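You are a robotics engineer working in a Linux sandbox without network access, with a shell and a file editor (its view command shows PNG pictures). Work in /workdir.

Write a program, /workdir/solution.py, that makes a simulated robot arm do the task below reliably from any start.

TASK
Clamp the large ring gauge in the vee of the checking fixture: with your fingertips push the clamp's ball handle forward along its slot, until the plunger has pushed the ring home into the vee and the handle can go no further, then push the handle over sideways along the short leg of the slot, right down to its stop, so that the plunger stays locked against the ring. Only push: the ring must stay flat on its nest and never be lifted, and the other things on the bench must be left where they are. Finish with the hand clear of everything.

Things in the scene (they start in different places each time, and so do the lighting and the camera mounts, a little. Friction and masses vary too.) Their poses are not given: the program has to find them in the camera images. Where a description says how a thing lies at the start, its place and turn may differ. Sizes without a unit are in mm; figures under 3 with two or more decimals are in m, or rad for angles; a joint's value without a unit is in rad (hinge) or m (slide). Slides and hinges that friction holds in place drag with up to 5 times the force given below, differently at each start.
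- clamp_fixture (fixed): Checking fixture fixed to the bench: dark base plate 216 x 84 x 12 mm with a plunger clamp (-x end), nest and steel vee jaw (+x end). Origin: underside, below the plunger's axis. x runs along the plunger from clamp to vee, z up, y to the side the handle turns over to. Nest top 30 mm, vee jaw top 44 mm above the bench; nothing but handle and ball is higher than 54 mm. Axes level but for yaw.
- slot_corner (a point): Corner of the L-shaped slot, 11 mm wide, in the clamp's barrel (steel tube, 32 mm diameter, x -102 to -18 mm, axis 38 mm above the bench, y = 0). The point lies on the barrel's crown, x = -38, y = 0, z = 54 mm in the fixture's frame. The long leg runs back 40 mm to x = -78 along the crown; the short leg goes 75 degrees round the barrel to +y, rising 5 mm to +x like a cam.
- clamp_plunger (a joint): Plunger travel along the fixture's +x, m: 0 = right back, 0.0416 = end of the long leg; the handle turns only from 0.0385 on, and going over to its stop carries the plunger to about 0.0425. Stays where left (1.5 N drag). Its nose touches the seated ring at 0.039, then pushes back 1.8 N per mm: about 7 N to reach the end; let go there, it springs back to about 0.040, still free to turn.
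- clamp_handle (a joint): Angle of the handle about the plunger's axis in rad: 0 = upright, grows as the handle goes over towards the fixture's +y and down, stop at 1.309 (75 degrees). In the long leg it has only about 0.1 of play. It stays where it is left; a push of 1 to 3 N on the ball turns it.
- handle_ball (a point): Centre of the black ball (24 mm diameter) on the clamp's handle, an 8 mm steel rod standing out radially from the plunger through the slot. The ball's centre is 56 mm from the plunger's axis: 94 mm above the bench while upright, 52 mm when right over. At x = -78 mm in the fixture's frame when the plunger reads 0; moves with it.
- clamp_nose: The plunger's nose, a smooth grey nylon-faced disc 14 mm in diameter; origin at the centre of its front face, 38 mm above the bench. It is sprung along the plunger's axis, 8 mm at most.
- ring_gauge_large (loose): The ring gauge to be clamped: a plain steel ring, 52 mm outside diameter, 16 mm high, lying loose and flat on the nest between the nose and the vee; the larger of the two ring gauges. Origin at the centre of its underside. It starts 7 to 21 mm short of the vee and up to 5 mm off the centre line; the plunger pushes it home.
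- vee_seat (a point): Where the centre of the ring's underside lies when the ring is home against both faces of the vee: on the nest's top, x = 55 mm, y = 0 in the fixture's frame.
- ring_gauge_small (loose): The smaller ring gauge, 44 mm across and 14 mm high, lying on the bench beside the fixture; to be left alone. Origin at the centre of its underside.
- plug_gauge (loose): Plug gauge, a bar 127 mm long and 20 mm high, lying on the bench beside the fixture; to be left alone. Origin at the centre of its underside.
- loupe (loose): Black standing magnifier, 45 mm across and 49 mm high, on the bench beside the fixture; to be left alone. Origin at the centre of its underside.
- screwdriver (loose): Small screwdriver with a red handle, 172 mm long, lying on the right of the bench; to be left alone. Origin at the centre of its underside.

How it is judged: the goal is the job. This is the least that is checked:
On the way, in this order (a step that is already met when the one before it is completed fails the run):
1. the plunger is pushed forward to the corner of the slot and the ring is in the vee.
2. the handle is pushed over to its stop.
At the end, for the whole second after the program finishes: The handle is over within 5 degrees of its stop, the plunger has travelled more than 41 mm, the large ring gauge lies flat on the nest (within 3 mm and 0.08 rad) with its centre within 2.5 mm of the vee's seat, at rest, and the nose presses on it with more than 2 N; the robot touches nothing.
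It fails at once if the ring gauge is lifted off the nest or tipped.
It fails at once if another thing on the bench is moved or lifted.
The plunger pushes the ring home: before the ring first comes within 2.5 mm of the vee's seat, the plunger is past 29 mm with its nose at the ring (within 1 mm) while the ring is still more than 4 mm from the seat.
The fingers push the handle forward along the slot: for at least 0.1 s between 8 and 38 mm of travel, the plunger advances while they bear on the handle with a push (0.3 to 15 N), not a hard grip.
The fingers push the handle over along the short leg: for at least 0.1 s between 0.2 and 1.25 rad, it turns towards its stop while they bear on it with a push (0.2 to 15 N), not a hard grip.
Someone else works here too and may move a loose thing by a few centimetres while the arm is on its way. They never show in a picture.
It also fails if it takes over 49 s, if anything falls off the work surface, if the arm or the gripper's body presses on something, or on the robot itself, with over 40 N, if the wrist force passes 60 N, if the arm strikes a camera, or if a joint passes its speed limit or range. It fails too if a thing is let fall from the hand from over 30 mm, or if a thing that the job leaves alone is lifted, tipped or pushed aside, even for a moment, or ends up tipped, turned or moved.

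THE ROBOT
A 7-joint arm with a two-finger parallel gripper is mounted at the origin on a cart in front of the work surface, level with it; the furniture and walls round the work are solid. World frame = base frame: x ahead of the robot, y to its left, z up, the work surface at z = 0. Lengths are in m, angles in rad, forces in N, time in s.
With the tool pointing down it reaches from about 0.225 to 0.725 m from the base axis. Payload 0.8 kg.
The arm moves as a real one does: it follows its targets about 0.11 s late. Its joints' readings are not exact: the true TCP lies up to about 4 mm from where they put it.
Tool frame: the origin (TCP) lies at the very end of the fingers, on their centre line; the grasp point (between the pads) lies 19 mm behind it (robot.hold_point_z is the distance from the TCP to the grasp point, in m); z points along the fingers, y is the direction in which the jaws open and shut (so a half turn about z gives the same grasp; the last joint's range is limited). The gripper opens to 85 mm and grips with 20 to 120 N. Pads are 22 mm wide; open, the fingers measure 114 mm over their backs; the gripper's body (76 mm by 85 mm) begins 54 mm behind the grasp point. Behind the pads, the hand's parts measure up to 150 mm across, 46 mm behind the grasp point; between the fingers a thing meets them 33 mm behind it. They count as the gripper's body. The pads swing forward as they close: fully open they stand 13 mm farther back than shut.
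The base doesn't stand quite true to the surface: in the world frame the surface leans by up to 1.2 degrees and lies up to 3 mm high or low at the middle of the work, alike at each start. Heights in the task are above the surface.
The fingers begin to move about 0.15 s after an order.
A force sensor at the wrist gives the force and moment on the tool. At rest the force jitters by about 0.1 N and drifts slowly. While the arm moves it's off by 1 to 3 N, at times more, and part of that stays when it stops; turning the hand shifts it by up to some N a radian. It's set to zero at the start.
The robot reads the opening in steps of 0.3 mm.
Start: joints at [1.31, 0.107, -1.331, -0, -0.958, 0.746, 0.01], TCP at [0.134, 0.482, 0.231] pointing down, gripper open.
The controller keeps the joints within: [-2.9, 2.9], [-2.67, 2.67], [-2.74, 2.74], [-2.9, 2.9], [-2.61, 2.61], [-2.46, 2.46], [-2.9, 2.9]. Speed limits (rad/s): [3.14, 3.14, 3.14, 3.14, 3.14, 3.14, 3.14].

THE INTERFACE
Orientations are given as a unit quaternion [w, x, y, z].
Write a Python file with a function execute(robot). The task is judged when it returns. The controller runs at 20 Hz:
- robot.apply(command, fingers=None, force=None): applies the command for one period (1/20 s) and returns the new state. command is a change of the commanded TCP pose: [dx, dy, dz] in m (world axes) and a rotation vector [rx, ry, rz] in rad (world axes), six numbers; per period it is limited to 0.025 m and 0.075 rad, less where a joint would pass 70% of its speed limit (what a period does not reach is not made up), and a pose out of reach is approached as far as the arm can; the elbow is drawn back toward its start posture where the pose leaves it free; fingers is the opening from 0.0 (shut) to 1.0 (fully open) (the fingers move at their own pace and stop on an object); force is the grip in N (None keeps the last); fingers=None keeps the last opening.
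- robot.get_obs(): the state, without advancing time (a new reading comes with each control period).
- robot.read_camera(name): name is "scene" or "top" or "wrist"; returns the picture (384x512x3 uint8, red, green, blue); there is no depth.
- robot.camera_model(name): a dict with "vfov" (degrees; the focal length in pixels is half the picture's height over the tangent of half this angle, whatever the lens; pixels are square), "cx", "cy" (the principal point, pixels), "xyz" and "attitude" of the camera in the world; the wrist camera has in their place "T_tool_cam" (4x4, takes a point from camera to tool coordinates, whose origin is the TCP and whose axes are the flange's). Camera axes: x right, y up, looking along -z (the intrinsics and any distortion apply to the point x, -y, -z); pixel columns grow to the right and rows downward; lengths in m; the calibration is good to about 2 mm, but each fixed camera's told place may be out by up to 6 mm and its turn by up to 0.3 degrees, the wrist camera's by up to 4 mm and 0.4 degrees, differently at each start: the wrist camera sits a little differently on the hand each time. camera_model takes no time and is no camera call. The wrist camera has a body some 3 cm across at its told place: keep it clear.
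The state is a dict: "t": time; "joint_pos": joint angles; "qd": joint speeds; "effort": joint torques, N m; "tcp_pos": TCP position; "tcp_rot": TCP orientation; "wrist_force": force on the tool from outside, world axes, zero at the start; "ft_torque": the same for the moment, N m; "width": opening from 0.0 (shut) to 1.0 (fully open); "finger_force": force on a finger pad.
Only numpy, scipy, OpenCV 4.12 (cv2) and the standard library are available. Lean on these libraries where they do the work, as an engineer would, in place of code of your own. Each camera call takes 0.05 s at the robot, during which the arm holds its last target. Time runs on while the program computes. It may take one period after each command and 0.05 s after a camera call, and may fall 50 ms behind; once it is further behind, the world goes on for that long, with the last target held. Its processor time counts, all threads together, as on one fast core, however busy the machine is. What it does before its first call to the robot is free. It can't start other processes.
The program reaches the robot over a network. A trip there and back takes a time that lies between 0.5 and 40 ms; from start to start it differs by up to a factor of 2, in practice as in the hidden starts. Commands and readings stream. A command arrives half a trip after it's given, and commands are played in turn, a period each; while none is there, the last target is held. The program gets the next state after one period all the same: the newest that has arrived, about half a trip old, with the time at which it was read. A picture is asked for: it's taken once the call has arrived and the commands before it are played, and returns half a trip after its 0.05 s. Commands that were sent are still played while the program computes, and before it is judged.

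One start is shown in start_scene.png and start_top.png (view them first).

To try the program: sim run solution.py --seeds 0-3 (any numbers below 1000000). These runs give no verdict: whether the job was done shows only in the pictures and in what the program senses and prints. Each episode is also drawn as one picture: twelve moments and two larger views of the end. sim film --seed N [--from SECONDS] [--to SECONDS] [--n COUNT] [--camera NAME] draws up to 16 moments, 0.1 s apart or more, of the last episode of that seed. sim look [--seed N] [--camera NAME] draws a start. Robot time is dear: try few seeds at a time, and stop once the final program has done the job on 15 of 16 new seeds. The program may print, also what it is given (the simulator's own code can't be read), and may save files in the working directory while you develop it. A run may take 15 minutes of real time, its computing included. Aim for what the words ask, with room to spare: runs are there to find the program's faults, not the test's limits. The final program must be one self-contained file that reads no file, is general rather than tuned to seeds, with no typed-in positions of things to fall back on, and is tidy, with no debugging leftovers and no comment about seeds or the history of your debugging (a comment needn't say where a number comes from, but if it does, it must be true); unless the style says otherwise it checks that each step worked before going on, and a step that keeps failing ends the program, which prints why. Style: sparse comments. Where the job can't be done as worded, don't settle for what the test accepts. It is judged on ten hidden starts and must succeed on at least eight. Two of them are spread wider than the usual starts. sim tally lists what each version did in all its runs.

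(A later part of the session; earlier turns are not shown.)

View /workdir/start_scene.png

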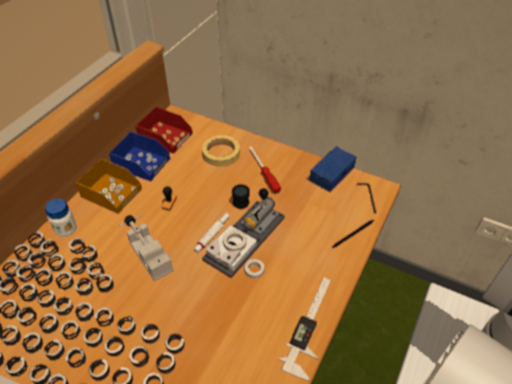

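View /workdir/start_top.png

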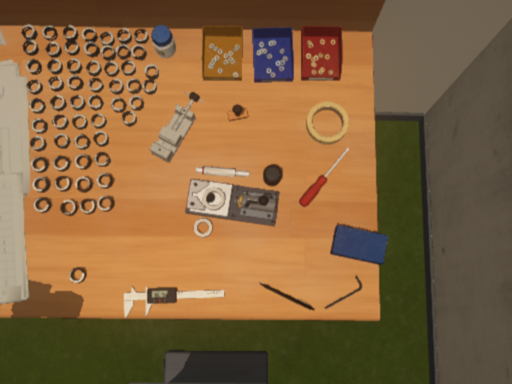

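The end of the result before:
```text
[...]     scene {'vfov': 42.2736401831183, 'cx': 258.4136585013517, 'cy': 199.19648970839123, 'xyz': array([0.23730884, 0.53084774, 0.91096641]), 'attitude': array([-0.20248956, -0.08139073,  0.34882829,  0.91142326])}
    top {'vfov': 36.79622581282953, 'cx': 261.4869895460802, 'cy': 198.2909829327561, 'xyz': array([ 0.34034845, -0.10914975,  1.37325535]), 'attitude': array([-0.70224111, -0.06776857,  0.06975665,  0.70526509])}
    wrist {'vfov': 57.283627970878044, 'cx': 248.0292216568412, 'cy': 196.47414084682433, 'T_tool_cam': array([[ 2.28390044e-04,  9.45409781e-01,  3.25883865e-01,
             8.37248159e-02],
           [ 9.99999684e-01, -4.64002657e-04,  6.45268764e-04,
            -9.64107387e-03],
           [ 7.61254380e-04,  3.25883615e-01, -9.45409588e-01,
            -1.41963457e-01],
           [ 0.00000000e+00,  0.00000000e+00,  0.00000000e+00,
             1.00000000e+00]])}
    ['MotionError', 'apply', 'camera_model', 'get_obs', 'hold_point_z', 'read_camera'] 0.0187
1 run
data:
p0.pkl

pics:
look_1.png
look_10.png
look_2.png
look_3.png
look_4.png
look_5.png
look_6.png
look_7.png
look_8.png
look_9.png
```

```bash
cd /workdir; cat > t1.py <<'E'
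import pickle,cv2,numpy as np
from scipy.spatial.transform import Rotation as Rot
d=pickle.load(open('data/p0.pkl','rb'))
m,im=d['top']
R=Rot.from_quat(m['attitude'],scalar_first=True).as_matrix()
f=192/np.tan(np.radians(m['vfov'])/2)
def proj(P):
    q=(P-m['xyz'])@R
    return np.stack([m['cx']+f*q[...,0]/-q[...,2],m['cy']-f*q[...,1]/-q[...,2]],-1)
xs=np.arange(0.9,0.2,-0.001); ys=np.arange(0.45,-0.5,-0.001)
X,Y=np.meshgrid(xs,ys,indexing='ij')
uv=proj(np.stack([X,Y,0*X+0.012],-1)).astype('f4')
a=cv2.remap(im,uv[...,0],uv[...,1],cv2.INTER_CUBIC)[...,::-1]
cv2.imwrite('m.png',a)
cs=[(243,240),(214,220),(234,236),(253,212),(210,248),(237,242),(217,221),(181,246)]
t=[cv2.resize(cv2.imread(f'pics/look_{i+1}.png')[y-60:y+60,x-65:x+65],None,fx=3,fy=3,interpolation=cv2.INTER_CUBIC) for i,(x,y) in enumerate(cs)]
cv2.imwrite('m2.png',np.vstack([np.hstack(t[:4]),np.hstack(t[4:])]))
E
python3 t1.py
```

View /workdir/m.png

View /workdir/m2.png

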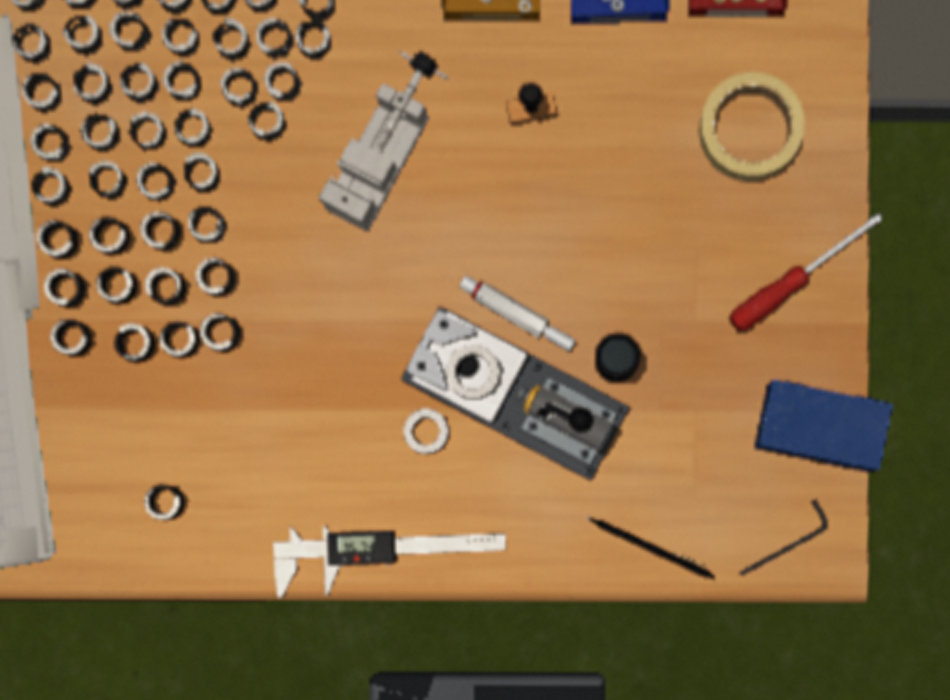

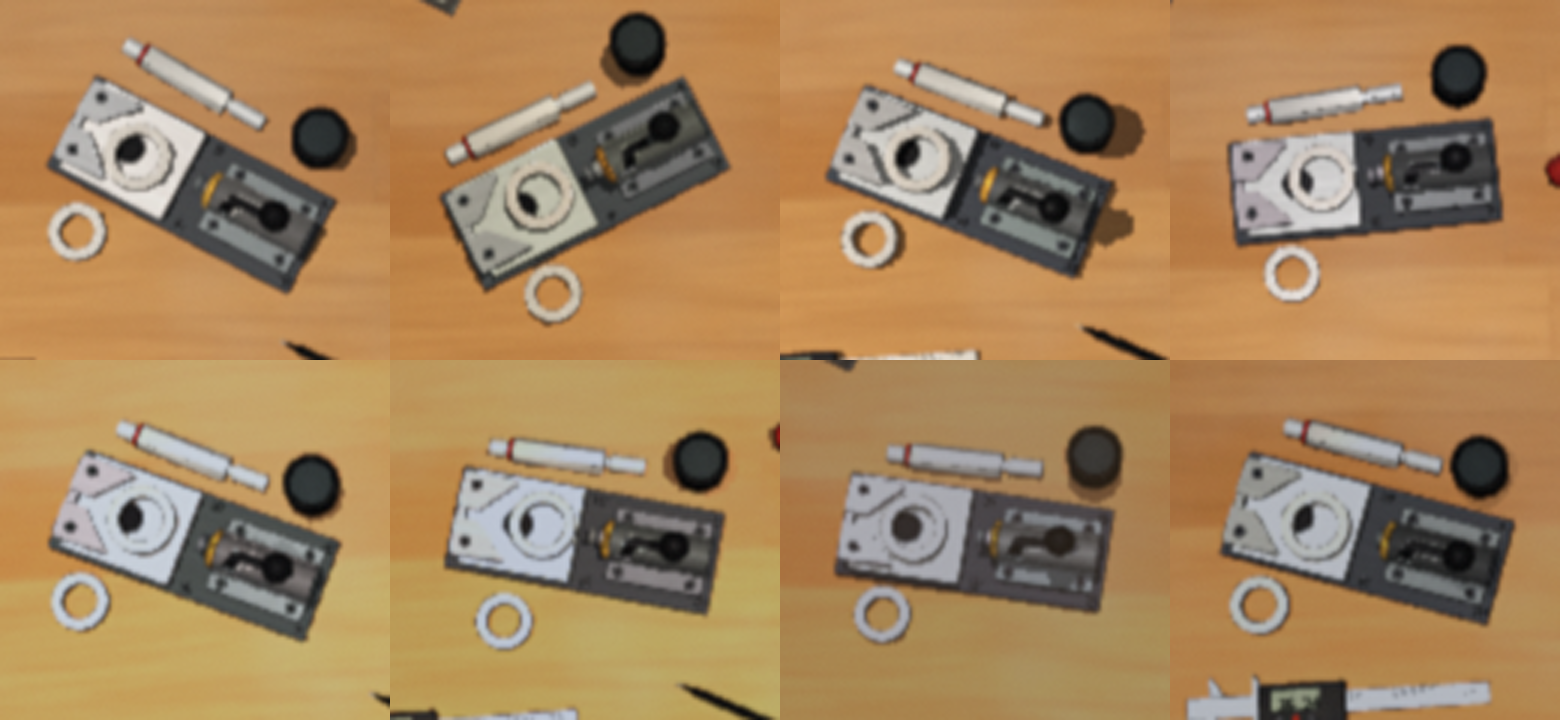

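```bash
cd /workdir; cat > common.py <<'E'
import cv2
import numpy as np
from scipy.spatial.transform import Rotation as Rot

DT = 0.05


def quat_matrix(q):
    return Rot.from_quat(q, scalar_first=True).as_matrix()


def yaw_matrix(yaw):
    return Rot.from_euler("z", yaw).as_matrix()


class View:
    def __init__(self, image, model, obs=None):
        self.image = image
        self.f = image.shape[0] / 2 / np.tan(np.radians(model["vfov"]) / 2)
        self.c = np.array([model["cx"], model["cy"]])
        if "T_tool_cam" in model:
            tool, mount = quat_matrix(obs["tcp_rot"]), np.asarray(model["T_tool_cam"])
            self.R, self.p = tool @ mount[:3, :3], obs["tcp_pos"] + tool @ mount[:3, 3]
        else:
            self.R, self.p = quat_matrix(model["attitude"]), np.asarray(model["xyz"])

    def project(self, points):
        q = (points - self.p) @ self.R
        return self.c + self.f * q[..., :2] * [1, -1] / -q[..., 2:]

    def sample(self, uv):
        uv = uv.astype(np.float32)
        return cv2.remap(self.image.astype(np.float32), uv[..., 0], uv[..., 1], cv2.INTER_LINEAR, borderMode=cv2.BORDER_REPLICATE)


def find_fixture(view):
    step = 0.004
    xs, ys = np.arange(0.1, 0.9, step), np.arange(-0.6, 0.6, step)
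    grid = np.stack(np.broadcast_arrays(xs[:, None], ys[None, :], 0.02), -1)
    rgb = view.sample(view.project(grid))
    grey = rgb.mean(-1)
    colour = (rgb[..., 0] - rgb[..., 2]) / (3 * grey + 30)
    half = 34
    u, v = np.mgrid[-half:half + 1, -half:half + 1] * step
    best = (-np.inf,)
    for yaw in np.radians(np.arange(0, 360, 5)):
        x, y = np.abs(u * np.cos(yaw) + v * np.sin(yaw)), np.abs(v * np.cos(yaw) - u * np.sin(yaw))
        ahead = u * np.cos(yaw) + v * np.sin(yaw) > 0.01
        plate = (x < 0.108) & (y < 0.042)
        rim = (x < 0.124) & (y < 0.058) & ~plate
        nest = plate & ahead & (y < 0.036)
        def contrast(img, a, b):
            return cv2.filter2D(img, -1, (a / a.sum() - b / b.sum()).astype(np.float32))
        score = np.maximum(contrast(colour, rim, plate), 0) * contrast(np.log(grey + 10), nest, plate & ~nest)
        i, j = np.unravel_index(score.argmax(), score.shape)
        best = max(best, (score[i, j], xs[i], ys[j], yaw))
    return best
E
cat > t2.py <<'E'
from common import *
import pickle,time
m,im=pickle.load(open('data/p0.pkl','rb'))['top']
for f in [f'pics/look_{i}.png' for i in range(1,9)]+['start_top.png']:
    v=View(cv2.imread(f)[...,::-1],m);t=time.process_time();b=find_fixture(v);print(np.round(b,3),np.degrees(b[3]),v.project(np.array([b[1],b[2],.02])),time.process_time()-t)
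E
python3 t2.py
```

```text
[ 0.136  0.504 -0.068  1.047] 59.99999999999999 [242.32740086 241.42386023] 0.6794763130000001
[ 0.136  0.556 -0.004  2.007] 115.0 [215.3820934  219.71080701] 0.5634967740000001
[ 0.131  0.516 -0.044  1.222] 70.0 [232.16037519 236.40166106] 0.6576716229999997
[ 0.155  0.576 -0.096  1.658] 95.0 [254.15567567 211.24384944] 0.6373212430000001
[0.12  0.488 0.012 1.222] 70.0 [208.25216824 248.34914773] 0.436467763
[ 0.136  0.504 -0.056  1.396] 80.0 [237.23051599 241.44538253] 0.4328212520000001
[ 0.097  0.488 -0.384  1.309] 75.0 [376.73450004 247.63134785] 0.4295748640000001
[0.187 0.496 0.076 1.309] 75.0 [181.06943108 245.06987579] 0.39056525700000044
[ 0.096  0.6   -0.044  1.396] 80.0 [232.34705635 201.42317164] 0.556547943
```

```bash
cd /workdir; python3 - <<'E'
s=open('common.py').read()
i=s.index('def find_fixture')
s=s[:i]+'''def find_fixture(view):
    step = 0.004
    xs, ys = np.arange(0.1, 0.9, step), np.arange(-0.6, 0.6, step)
    grid = np.stack(np.broadcast_arrays(xs[:, None], ys[None, :], 0.02), -1)
    rgb = view.sample(view.project(grid))
    brightness = np.log(rgb.mean(-1) + 10)
    saturation = np.ptp(rgb, axis=-1) / (rgb.max(-1) + 10)
    u, v = np.mgrid[-34:35, -34:35] * step

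    def contrast(image, a, b):
        return np.maximum(cv2.filter2D(image, -1, (a / a.sum() - b / b.sum()).astype(np.float32)), 0)

    best = (-np.inf,)
    alls=[]
    for yaw in np.radians(np.arange(0, 360, 6)):
        x, y = u * np.cos(yaw) + v * np.sin(yaw), v * np.cos(yaw) - u * np.sin(yaw)
        plate = (abs(x) < 0.108) & (abs(y) < 0.042)
        rim = (abs(x) < 0.124) & (abs(y) < 0.058) & ~plate
        nest = plate & (x > 0.01) & (abs(y) < 0.036)
        clamp = plate & (x < 0.01)
        greyness = np.minimum(contrast(saturation, rim, nest), contrast(saturation, rim, clamp))
        score = greyness * contrast(brightness, nest, clamp)
        alls.append(score)
        i, j = np.unravel_index(score.argmax(), score.shape)
        best = max(best, (score[i, j], xs[i], ys[j], yaw))
    a=np.max(alls,0); a[np.hypot(grid[...,0]-best[1],grid[...,1]-best[2])<0.1]=0
    return best+(a.max(),)
'''
open('common.py','w').write(s)
E
python3 t2.py
```

```text
[ 0.307  0.508 -0.064  1.047  0.045] 59.99999999999999 [240.63265593 239.74079695] 0.9497964840000002
[ 0.287  0.556 -0.004  1.99   0.051] 114.00000000000001 [215.3820934  219.71080701] 0.613866851
[ 0.286  0.52  -0.04   1.152  0.071] 66.0 [230.47410679 234.72417941] 0.5859313479999999
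[ 0.318  0.576 -0.092  1.676  0.048] 96.00000000000001 [252.47421032 211.25066757] 0.5940826380000002
[0.235 0.488 0.012 1.152 0.048] 66.0 [208.25216824 248.34914773] 0.7123394190000001
[ 0.287  0.504 -0.056  1.361  0.093] 78.0 [237.23051599 241.44538253] 0.5575879539999997
[ 0.185  0.556 -0.004  1.361  0.119] 78.0 [215.3820934  219.71080701] 0.613683505
[0.353 0.496 0.076 1.257 0.067] 72.0 [181.06943108 245.06987579] 0.5897550140000005
[ 0.17   0.6   -0.044  1.361  0.052] 78.0 [232.34705635 201.42317164] 0.5997875309999996
```

```bash
cd /workdir; cat common.py > probe1.py; cat >> probe1.py <<'E'

import pickle
DOWN=np.diag([1.,-1,-1])
class Arm:
    def __init__(s,robot):
        s.robot=robot; s.obs=robot.get_obs(); s.p=s.obs['tcp_pos'].copy(); s.R=quat_matrix(s.obs['tcp_rot']); s.log=[]
    def step(s,p,R,**k):
        s.obs=s.robot.apply(np.r_[p-s.p,Rot.from_matrix(R@s.R.T).as_rotvec()],**k); s.p,s.R=p,R; s.log.append((p.copy(),R.copy(),s.obs))
    def move(s,p,R=None,v=0.2,w=0.7):
        R=s.R if R is None else R
        p0,R0=s.p,s.R; rv=Rot.from_matrix(R@R0.T).as_rotvec()
        n=int(max(1.5*np.linalg.norm(p-p0)/v,1.5*np.linalg.norm(rv)/w,0.4)/DT)
        for i in range(1,n+1):
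            a=i/n; a=a*a*(3-2*a); s.step(p0+a*(p-p0),Rot.from_rotvec(a*rv).as_matrix()@R0)
    def wait(s,t,**k):
        for _ in range(int(t/DT)): s.step(s.p,s.R,**k)
def execute(robot):
    arm=Arm(robot); D={'top':(robot.read_camera('top'),robot.camera_model('top')),'shots':[]}
    b=find_fixture(View(*D['top'])); print(b); D['coarse']=b
    o=np.array([b[1],b[2],0]); F=yaw_matrix(b[3]); R=yaw_matrix(b[3]-np.pi/2)@DOWN
    def shot():
        arm.wait(0.6); im=robot.read_camera('wrist'); ob=robot.get_obs(); D['shots'].append((im,robot.camera_model('wrist'),ob))
        print(round(ob['t'],2),'err',np.round((ob['tcp_pos']-arm.p)*1e3,1),np.round(Rot.from_matrix(quat_matrix(ob['tcp_rot'])@arm.R.T).as_rotvec(),4),ob['wrist_force'].round(2),ob['joint_pos'].round(2))
    arm.wait(0.3,fingers=0.0,force=40)
    arm.move(o+F@[0,0.02,0.22],R,v=0.3); shot()
    arm.move(o+F@[0,0.02,0.14]); shot()
    arm.move(o+F@[-0.06,0.03,0.125]); shot()
    arm.move(o+F@[0.0,0.0,0.15],yaw_matrix(np.pi/2)@R); shot()
    arm.move(o+F@[0.0,0.0,0.15],yaw_matrix(-np.pi/2)@R,w=1.0); shot()
    D['log']=arm.log
    pickle.dump(D,open(f'/workdir/data/p1_{int(b[1]*1e3)}_{int(b[2]*1e3)}.pkl','wb'))
E
sim run probe1.py --seeds 0,6 || true; ls data
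```

```text
seed 0: ran (18.01 s, 0.36 s of it while the program computed)
  peaks (forces smoothed over 0.04 s; joint_speed as a share of its limit): {'wrist_N': 1.58, 'joint_speed': 0.32}
  printed:
    (np.float32(0.3073842), np.float64(0.5080000000000003), np.float64(-0.0639999999999995), np.float64(1.0471975511965976), np.float32(0.04453179))
    5.18 err [1.8 5.1 5.9] [-0.0083 -0.0122 -0.0002] [ 0.68 -2.25 -0.25] [-0.08  0.08 -1.37 -0.01 -0.96  0.72  0.44]
    6.35 err [2.3 5.  5.9] [-0.0084 -0.0129 -0.0002] [ 0.97 -2.1   0.07] [-0.08  0.11 -1.52 -0.01 -0.91  0.59  0.44]
    7.42 err [2.  4.8 6. ] [-0.0087 -0.013  -0.0005] [ 0.84 -2.03 -0.11] [-0.19  0.03 -1.64 -0.01 -0.93  0.53  0.33]
    11.38 err [1.9 5.  5.8] [ 0.0122 -0.0082 -0.0002] [-0.12 -0.03 -0.11] [-0.12  0.16 -1.44  0.01 -0.9   0.64 -1.16]
    16.7 err [1.9 5.  5.8] [-0.0121  0.0083 -0.0003] [-1.19 -2.72 -0.09] [-0.1   0.18 -1.42 -0.01 -0.9   0.65  2.  ]
seed 6: ran (17.36 s, 0.49 s of it while the program computed)
  peaks (forces smoothed over 0.04 s; joint_speed as a share of its limit): {'wrist_N': 1.63, 'joint_speed': 0.32}
  printed:
    (np.float32(0.19462818), np.float64(0.5240000000000004), np.float64(-0.02799999999999947), np.float64(1.4660765716752369), np.float32(0.14051664))
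    4.53 err [1.8 5.1 5.9] [-0.0026 -0.0146 -0.    ] [ 0.22 -1.27  0.12] [-0.03  0.11 -1.34 -0.   -0.95  0.73  0.08]
    5.69 err [2.3 5.  5.9] [-0.0026 -0.0152 -0.0002] [ 0.19 -1.    0.54] [-0.03  0.14 -1.48 -0.   -0.9   0.6   0.08]
    6.76 err [1.9 5.2 6. ] [-0.0023 -0.0148 -0.0002] [ 0.31 -0.93 -0.3 ] [-0.15  0.12 -1.54 -0.   -0.9   0.57 -0.05]
    10.72 err [1.9 5.  5.8] [ 0.0146 -0.0027 -0.0002] [-0.62 -0.05  0.29] [-0.05  0.21 -1.39  0.01 -0.88  0.66 -1.51]
    16.05 err [1.9 5.2 5.8] [-0.0145  0.0026 -0.    ] [-0.7  -1.57  0.11] [-0.02  0.21 -1.39 -0.01 -0.88  0.66  1.65]
seed 0 drawn, picture: /workdir/pics/film_3_0.png
seed 6 drawn, picture: /workdir/pics/film_3_6.png
2 run
p0.pkl
p1_508_-63.pkl
p1_524_-27.pkl
```

```bash
cd /workdir; cat > t3.py <<'E'
from common import *
import pickle,glob
rows=[]
for f in sorted(glob.glob('data/p1*')):
    D=pickle.load(open(f,'rb'))
    rows+= [s[0][...,::-1] for s in D['shots']]+[D['top'][0][...,::-1]]
    print(D['shots'][0][1])
for p,R,o in D['log'][:110:3]: print(round(o['t'],2),(p*1e3).round(1),((o['tcp_pos']-p)*1e3).round(1),o['wrist_force'].round(2),round(o['width'],2))
cv2.imwrite('m.png',np.vstack([np.hstack(rows[i:i+3]) for i in range(0,12,3)]))
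cv2.imwrite('m2.png',cv2.resize(rows[1],None,fx=3,fy=3,interpolation=cv2.INTER_CUBIC))
E
python3 t3.py
```

View /workdir/m.png

View /workdir/m2.png

View /workdir/pics/film_3_0.png

```text
{'vfov': 57.283627970878044, 'cx': 248.0292216568412, 'cy': 196.47414084682433, 'T_tool_cam': array([[ 2.28390044e-04,  9.45409781e-01,  3.25883865e-01,
         8.37248159e-02],
       [ 9.99999684e-01, -4.64002657e-04,  6.45268764e-04,
        -9.64107387e-03],
       [ 7.61254380e-04,  3.25883615e-01, -9.45409588e-01,
        -1.41963457e-01],
       [ 0.00000000e+00,  0.00000000e+00,  0.00000000e+00,
         1.00000000e+00]])}
{'vfov': 57.283627970878044, 'cx': 248.0292216568412, 'cy': 196.47414084682433, 'T_tool_cam': array([[ 2.28390044e-04,  9.45409781e-01,  3.25883865e-01,
         8.37252848e-02],
       [ 9.99999684e-01, -4.64002657e-04,  6.45268764e-04,
        -9.64325770e-03],
       [ 7.61254380e-04,  3.25883615e-01, -9.45409588e-01,
        -1.41958540e-01],
       [ 0.00000000e+00,  0.00000000e+00,  0.00000000e+00,
         1.00000000e+00]])}
0.6 [131.9 476.8 225.5] [-0.1  0.   0. ] [0.05 0.18 0.15] 1.0
0.75 [131.9 476.8 225.5] [-0.1  0.   0. ] [-0.3   0.05  0.32] 0.96
0.9 [133.  475.2 225.5] [-1.2  1.6  0. ] [-0.03  0.17  0.08] 0.72
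1.05 [138.7 467.5 225.4] [-4.5  9.2  2.7] [-0.3   0.81 -0.27] 0.45
1.2 [148.8 453.8 225.2] [-7.3 15.1  5. ] [0.22 0.69 1.18] 0.17
1.35 [162.8 434.9 225. ] [-9.4 19.5  5.8] [1.02 0.44 0.03] 0.0
1.5 [180.2 411.4 224.8] [-11.6  23.1   6.3] [-2.44 -1.01  0.16] 0.0
1.65 [200.5 384.1 224.5] [-13.7  26.1   6.6] [-1.76  0.09  0.64] 0.0
1.8 [223.1 353.6 224.1] [-15.5  28.7   7. ] [ 0.34  1.22 -0.12] 0.0
1.95 [247.5 320.6 223.8] [-17.   30.7   7.3] [-0.45  0.06 -2.06] 0.0
2.1 [273.3 285.7 223.4] [-18.   32.1   7.5] [-0.88  0.83 -0.18] 0.0
2.25 [300.  249.7 223. ] [-18.7  33.    7.6] [-0.48 -1.11 -0.18] 0.0
2.4 [327.  213.3 222.6] [-19.   33.3   7.6] [ 0.38  0.87 -2.81] 0.0
2.55 [353.8 177.1 222.2] [-19.7  32.5   7.6] [ 0.61 -1.34  2.18] 0.0
2.7 [380.  141.7 221.8] [-20.   31.5   6.5] [ 0.24  0.88 -0.54] 0.0
2.85 [404.9 108.  221.5] [-19.2  30.3   6.5] [-0.54 -0.85  0.08] 0.0
3.0 [428.2  76.6 221.1] [-18.1  28.4   6.3] [-0.33 -1.16 -1.03] 0.0
3.15 [449.3  48.1 220.8] [-16.5  26.    6. ] [0.41 2.3  1.1 ] 0.0
3.3 [467.7  23.3 220.5] [-14.6  23.    5.7] [ 0.04 -0.93  0.01] 0.0
3.45 [482.9   2.8 220.3] [-12.2  19.5   5.4] [ 0.48 -0.12  1.98] 0.0
3.6 [494.3 -12.7 220.1] [-8.9 15.6  5.3] [ 0.36 -1.38  0.28] 0.0
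3.75 [501.6 -22.5 220. ] [-4.5 11.5  5.4] [ 0.11 -1.97 -0.09] 0.0
3.9 [504.1 -25.9 220. ] [-0.4  7.   5.4] [ 0.48 -0.71 -0.12] 0.0
4.05 [504.1 -25.9 220. ] [1.5 5.2 5.6] [ 0.2  -0.93 -0.05] 0.0
4.2 [504.1 -25.9 220. ] [1.7 5.3 5.9] [ 0.49 -0.95  0.01] 0.0
4.35 [504.1 -25.9 220. ] [1.8 5.3 5.9] [ 0.29 -0.81  0.07] 0.0
4.58 [504.1 -25.9 218.1] [1.8 5.1 7.7] [ 0.4  -1.26  0.08] 0.0
4.72 [504.1 -25.9 196. ] [ 4.4  4.9 27.1] [ 0.47 -0.74  2.23] 0.0
4.88 [504.1 -25.9 164. ] [ 2.6  5.  31.3] [ 1.55 -0.93 -0.67] 0.0
5.03 [504.1 -25.9 141.9] [ 1.7  5.1 21.9] [0.83 0.33 0.36] 0.0
5.17 [504.1 -25.9 140. ] [0.1 5.2 5.5] [ 0.35 -1.31 -1.38] 0.0
5.33 [504.1 -25.9 140. ] [3.1 5.  6.4] [ 0.61 -1.05  0.32] 0.0
5.47 [504.1 -25.9 140. ] [2.6 5.  6. ] [ 0.8  -1.3   0.75] 0.0
5.62 [504.1 -25.9 140. ] [2.2 5.  5.6] [ 0.48 -1.3   0.14] 0.0
5.84 [499.9 -41.1 136.1] [ 6.2 18.9  9.4] [ 0.26 -0.09  0.19] 0.0
5.99 [492.1 -69.3 128.9] [ 8.7 26.8 11.7] [0.29 0.93 0.58] 0.0
6.14 [487.9 -84.5 125. ] [ 4.6 14.3  8.4] [ 0.24 -1.21  0.18] 0.0
```

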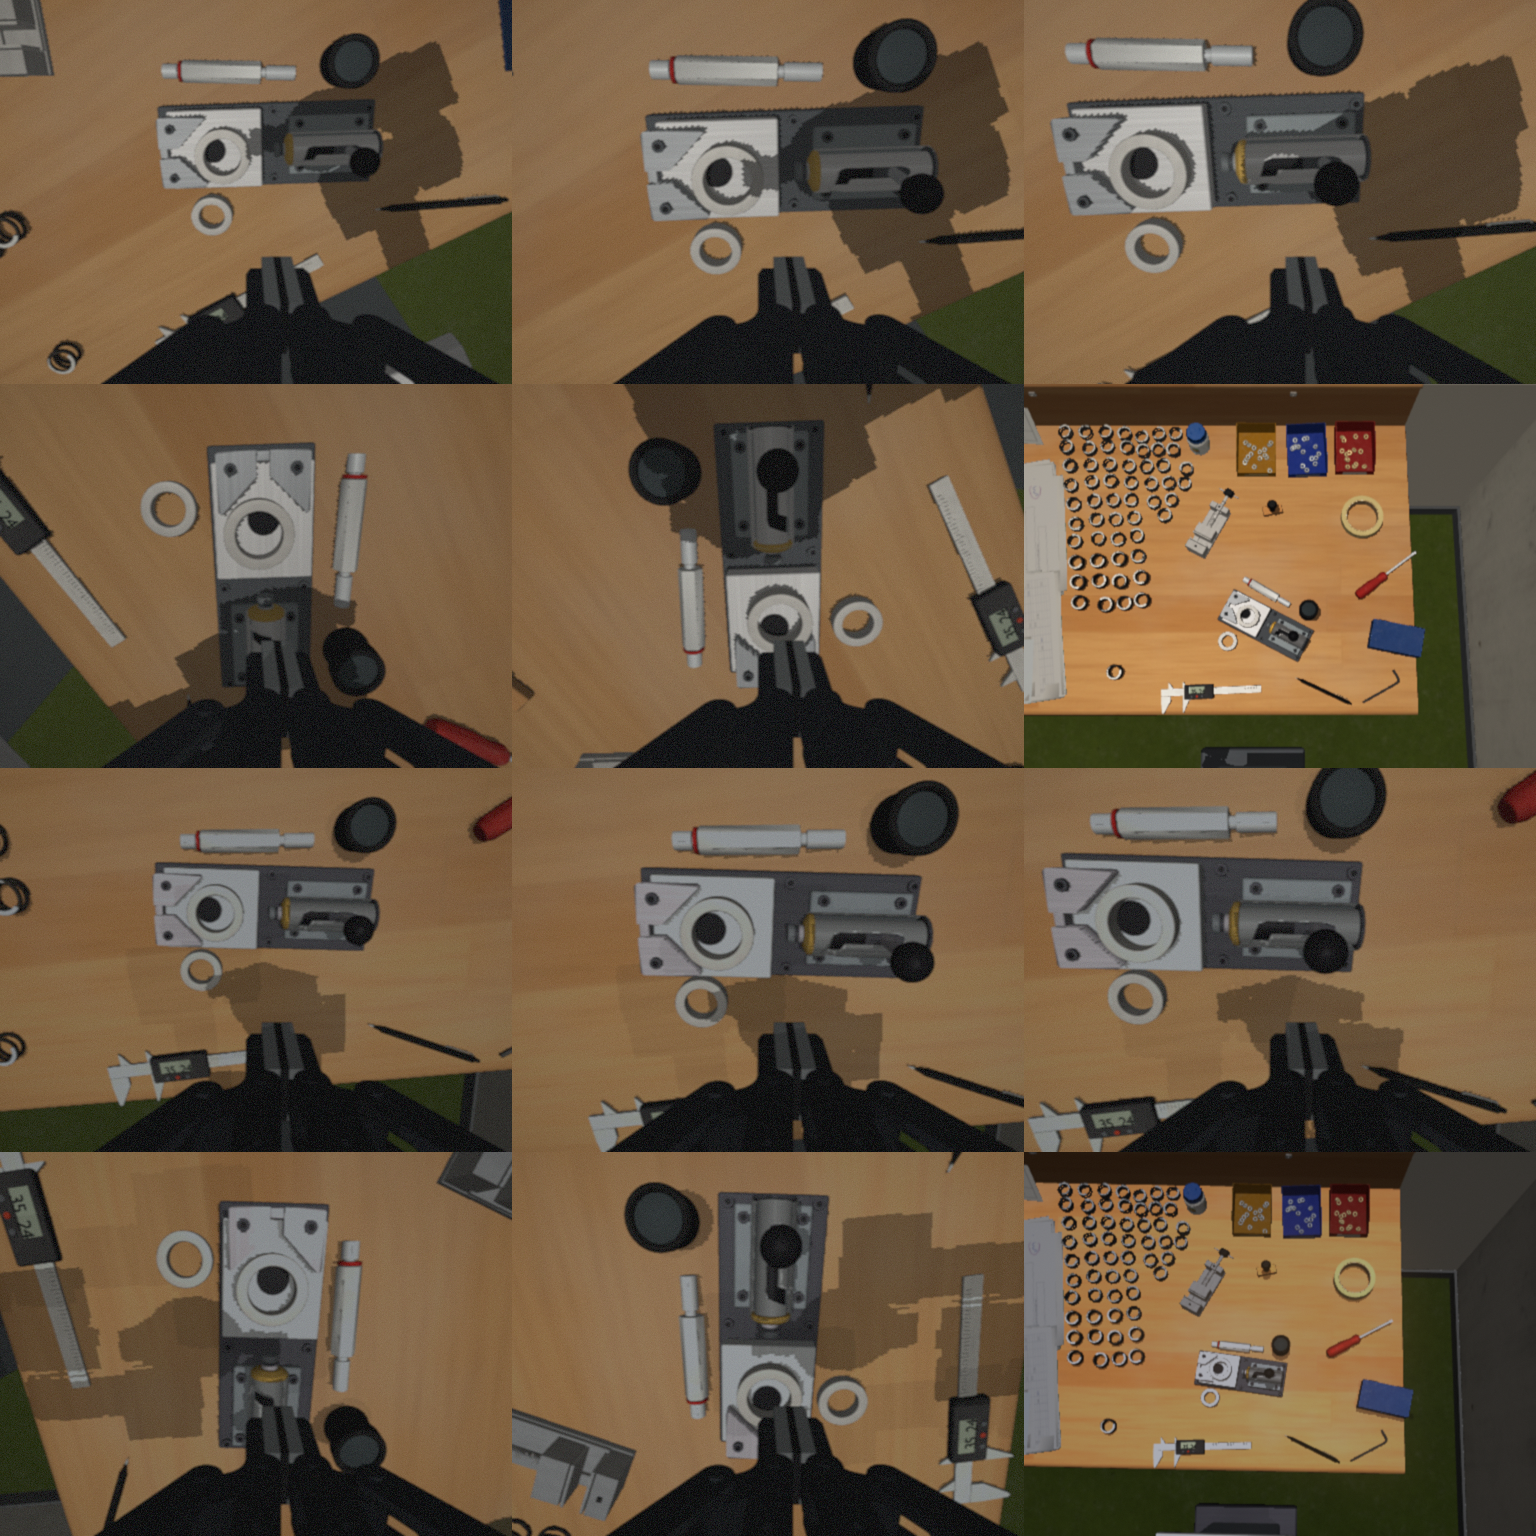

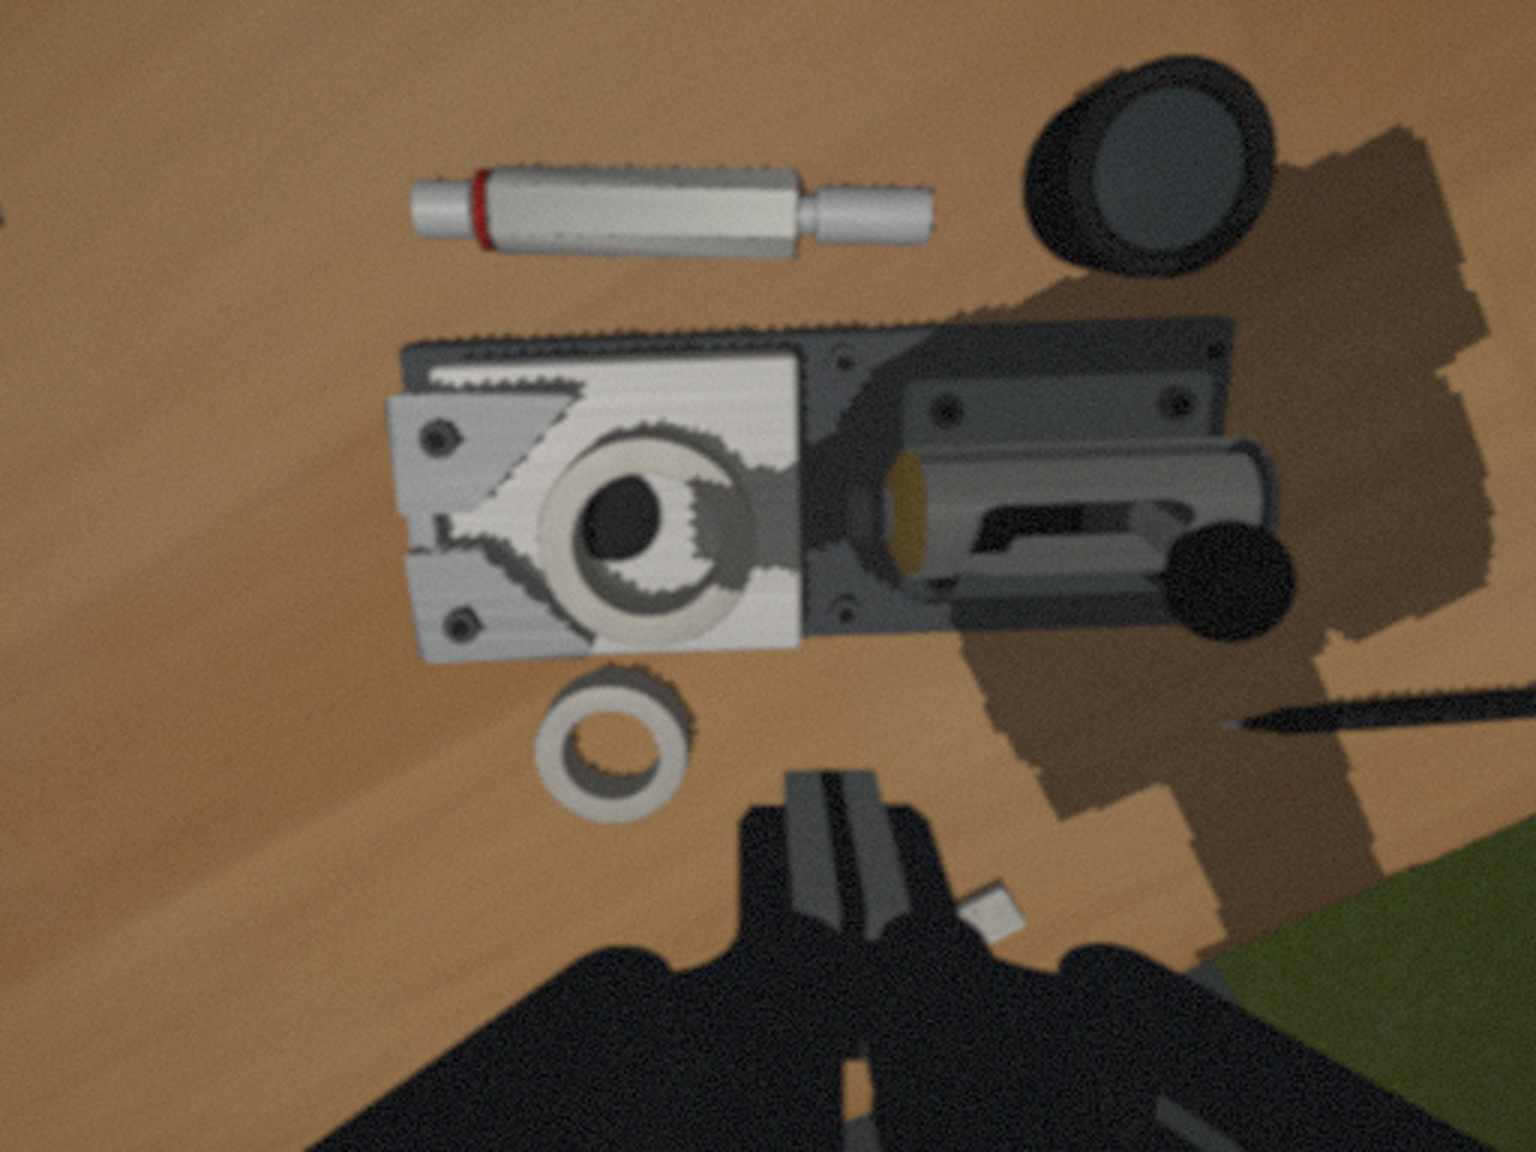

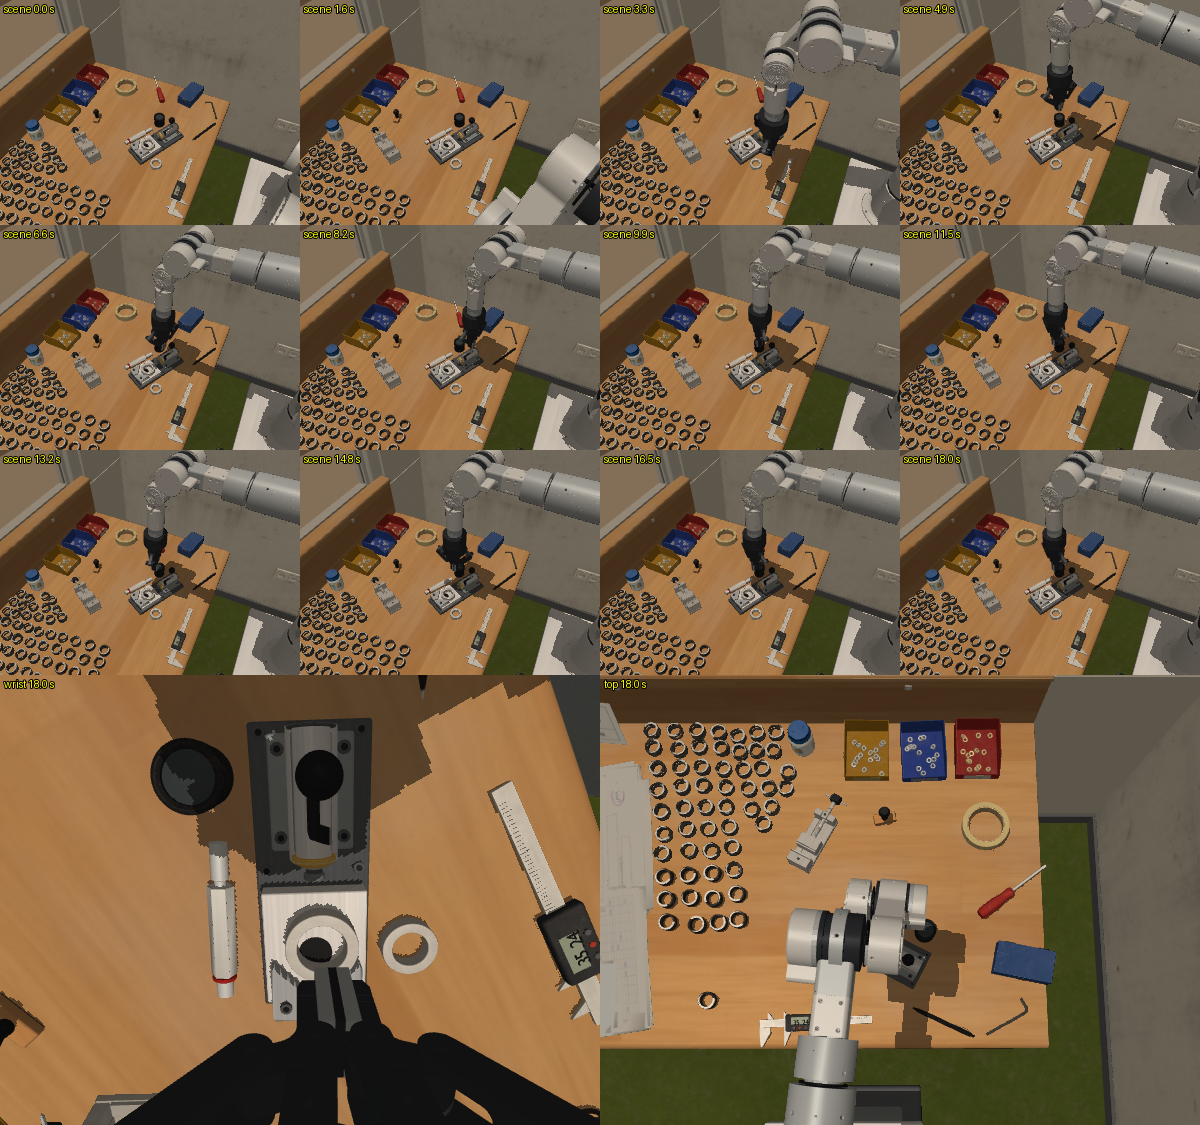

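```bash
cd /workdir; cat > t4.py <<'E'
from common import *
import pickle,glob
D=pickle.load(open('data/p1_524_-27.pkl','rb'))
b=D['coarse'];o=np.array([b[1],b[2],0]); F=yaw_matrix(b[3])
out=[]
for k in (1,3,4):
    v=View(*D['shots'][k]); row=[]
    for z in (0.03,):
        X,Y=np.meshgrid(np.arange(-130,130,0.2),np.arange(55,-55,-0.2))
        a=v.sample(v.project(o+np.stack([X/1e3,Y/1e3,0*X+z],-1)@F.T))
        row.append((255*(a/180).clip(0,1)**0.6).astype('u1')[...,::-1])
    out.append(np.hstack(row))
cv2.imwrite('m.png',np.vstack(out))
t=[]
for f in sorted(glob.glob('data/p1*')):
    D=pickle.load(open(f,'rb'))
    t.append(np.hstack([cv2.resize(D['shots'][k][0][235:325,232:322,::-1],None,fx=6,fy=6,interpolation=cv2.INTER_CUBIC) for k in (1,2,3)]))
cv2.imwrite('m2.png',(255*(np.vstack(t)/200).clip(0,1)**0.6).astype('u1'))
E
python3 t4.py
```

View /workdir/m.png

View /workdir/m2.png

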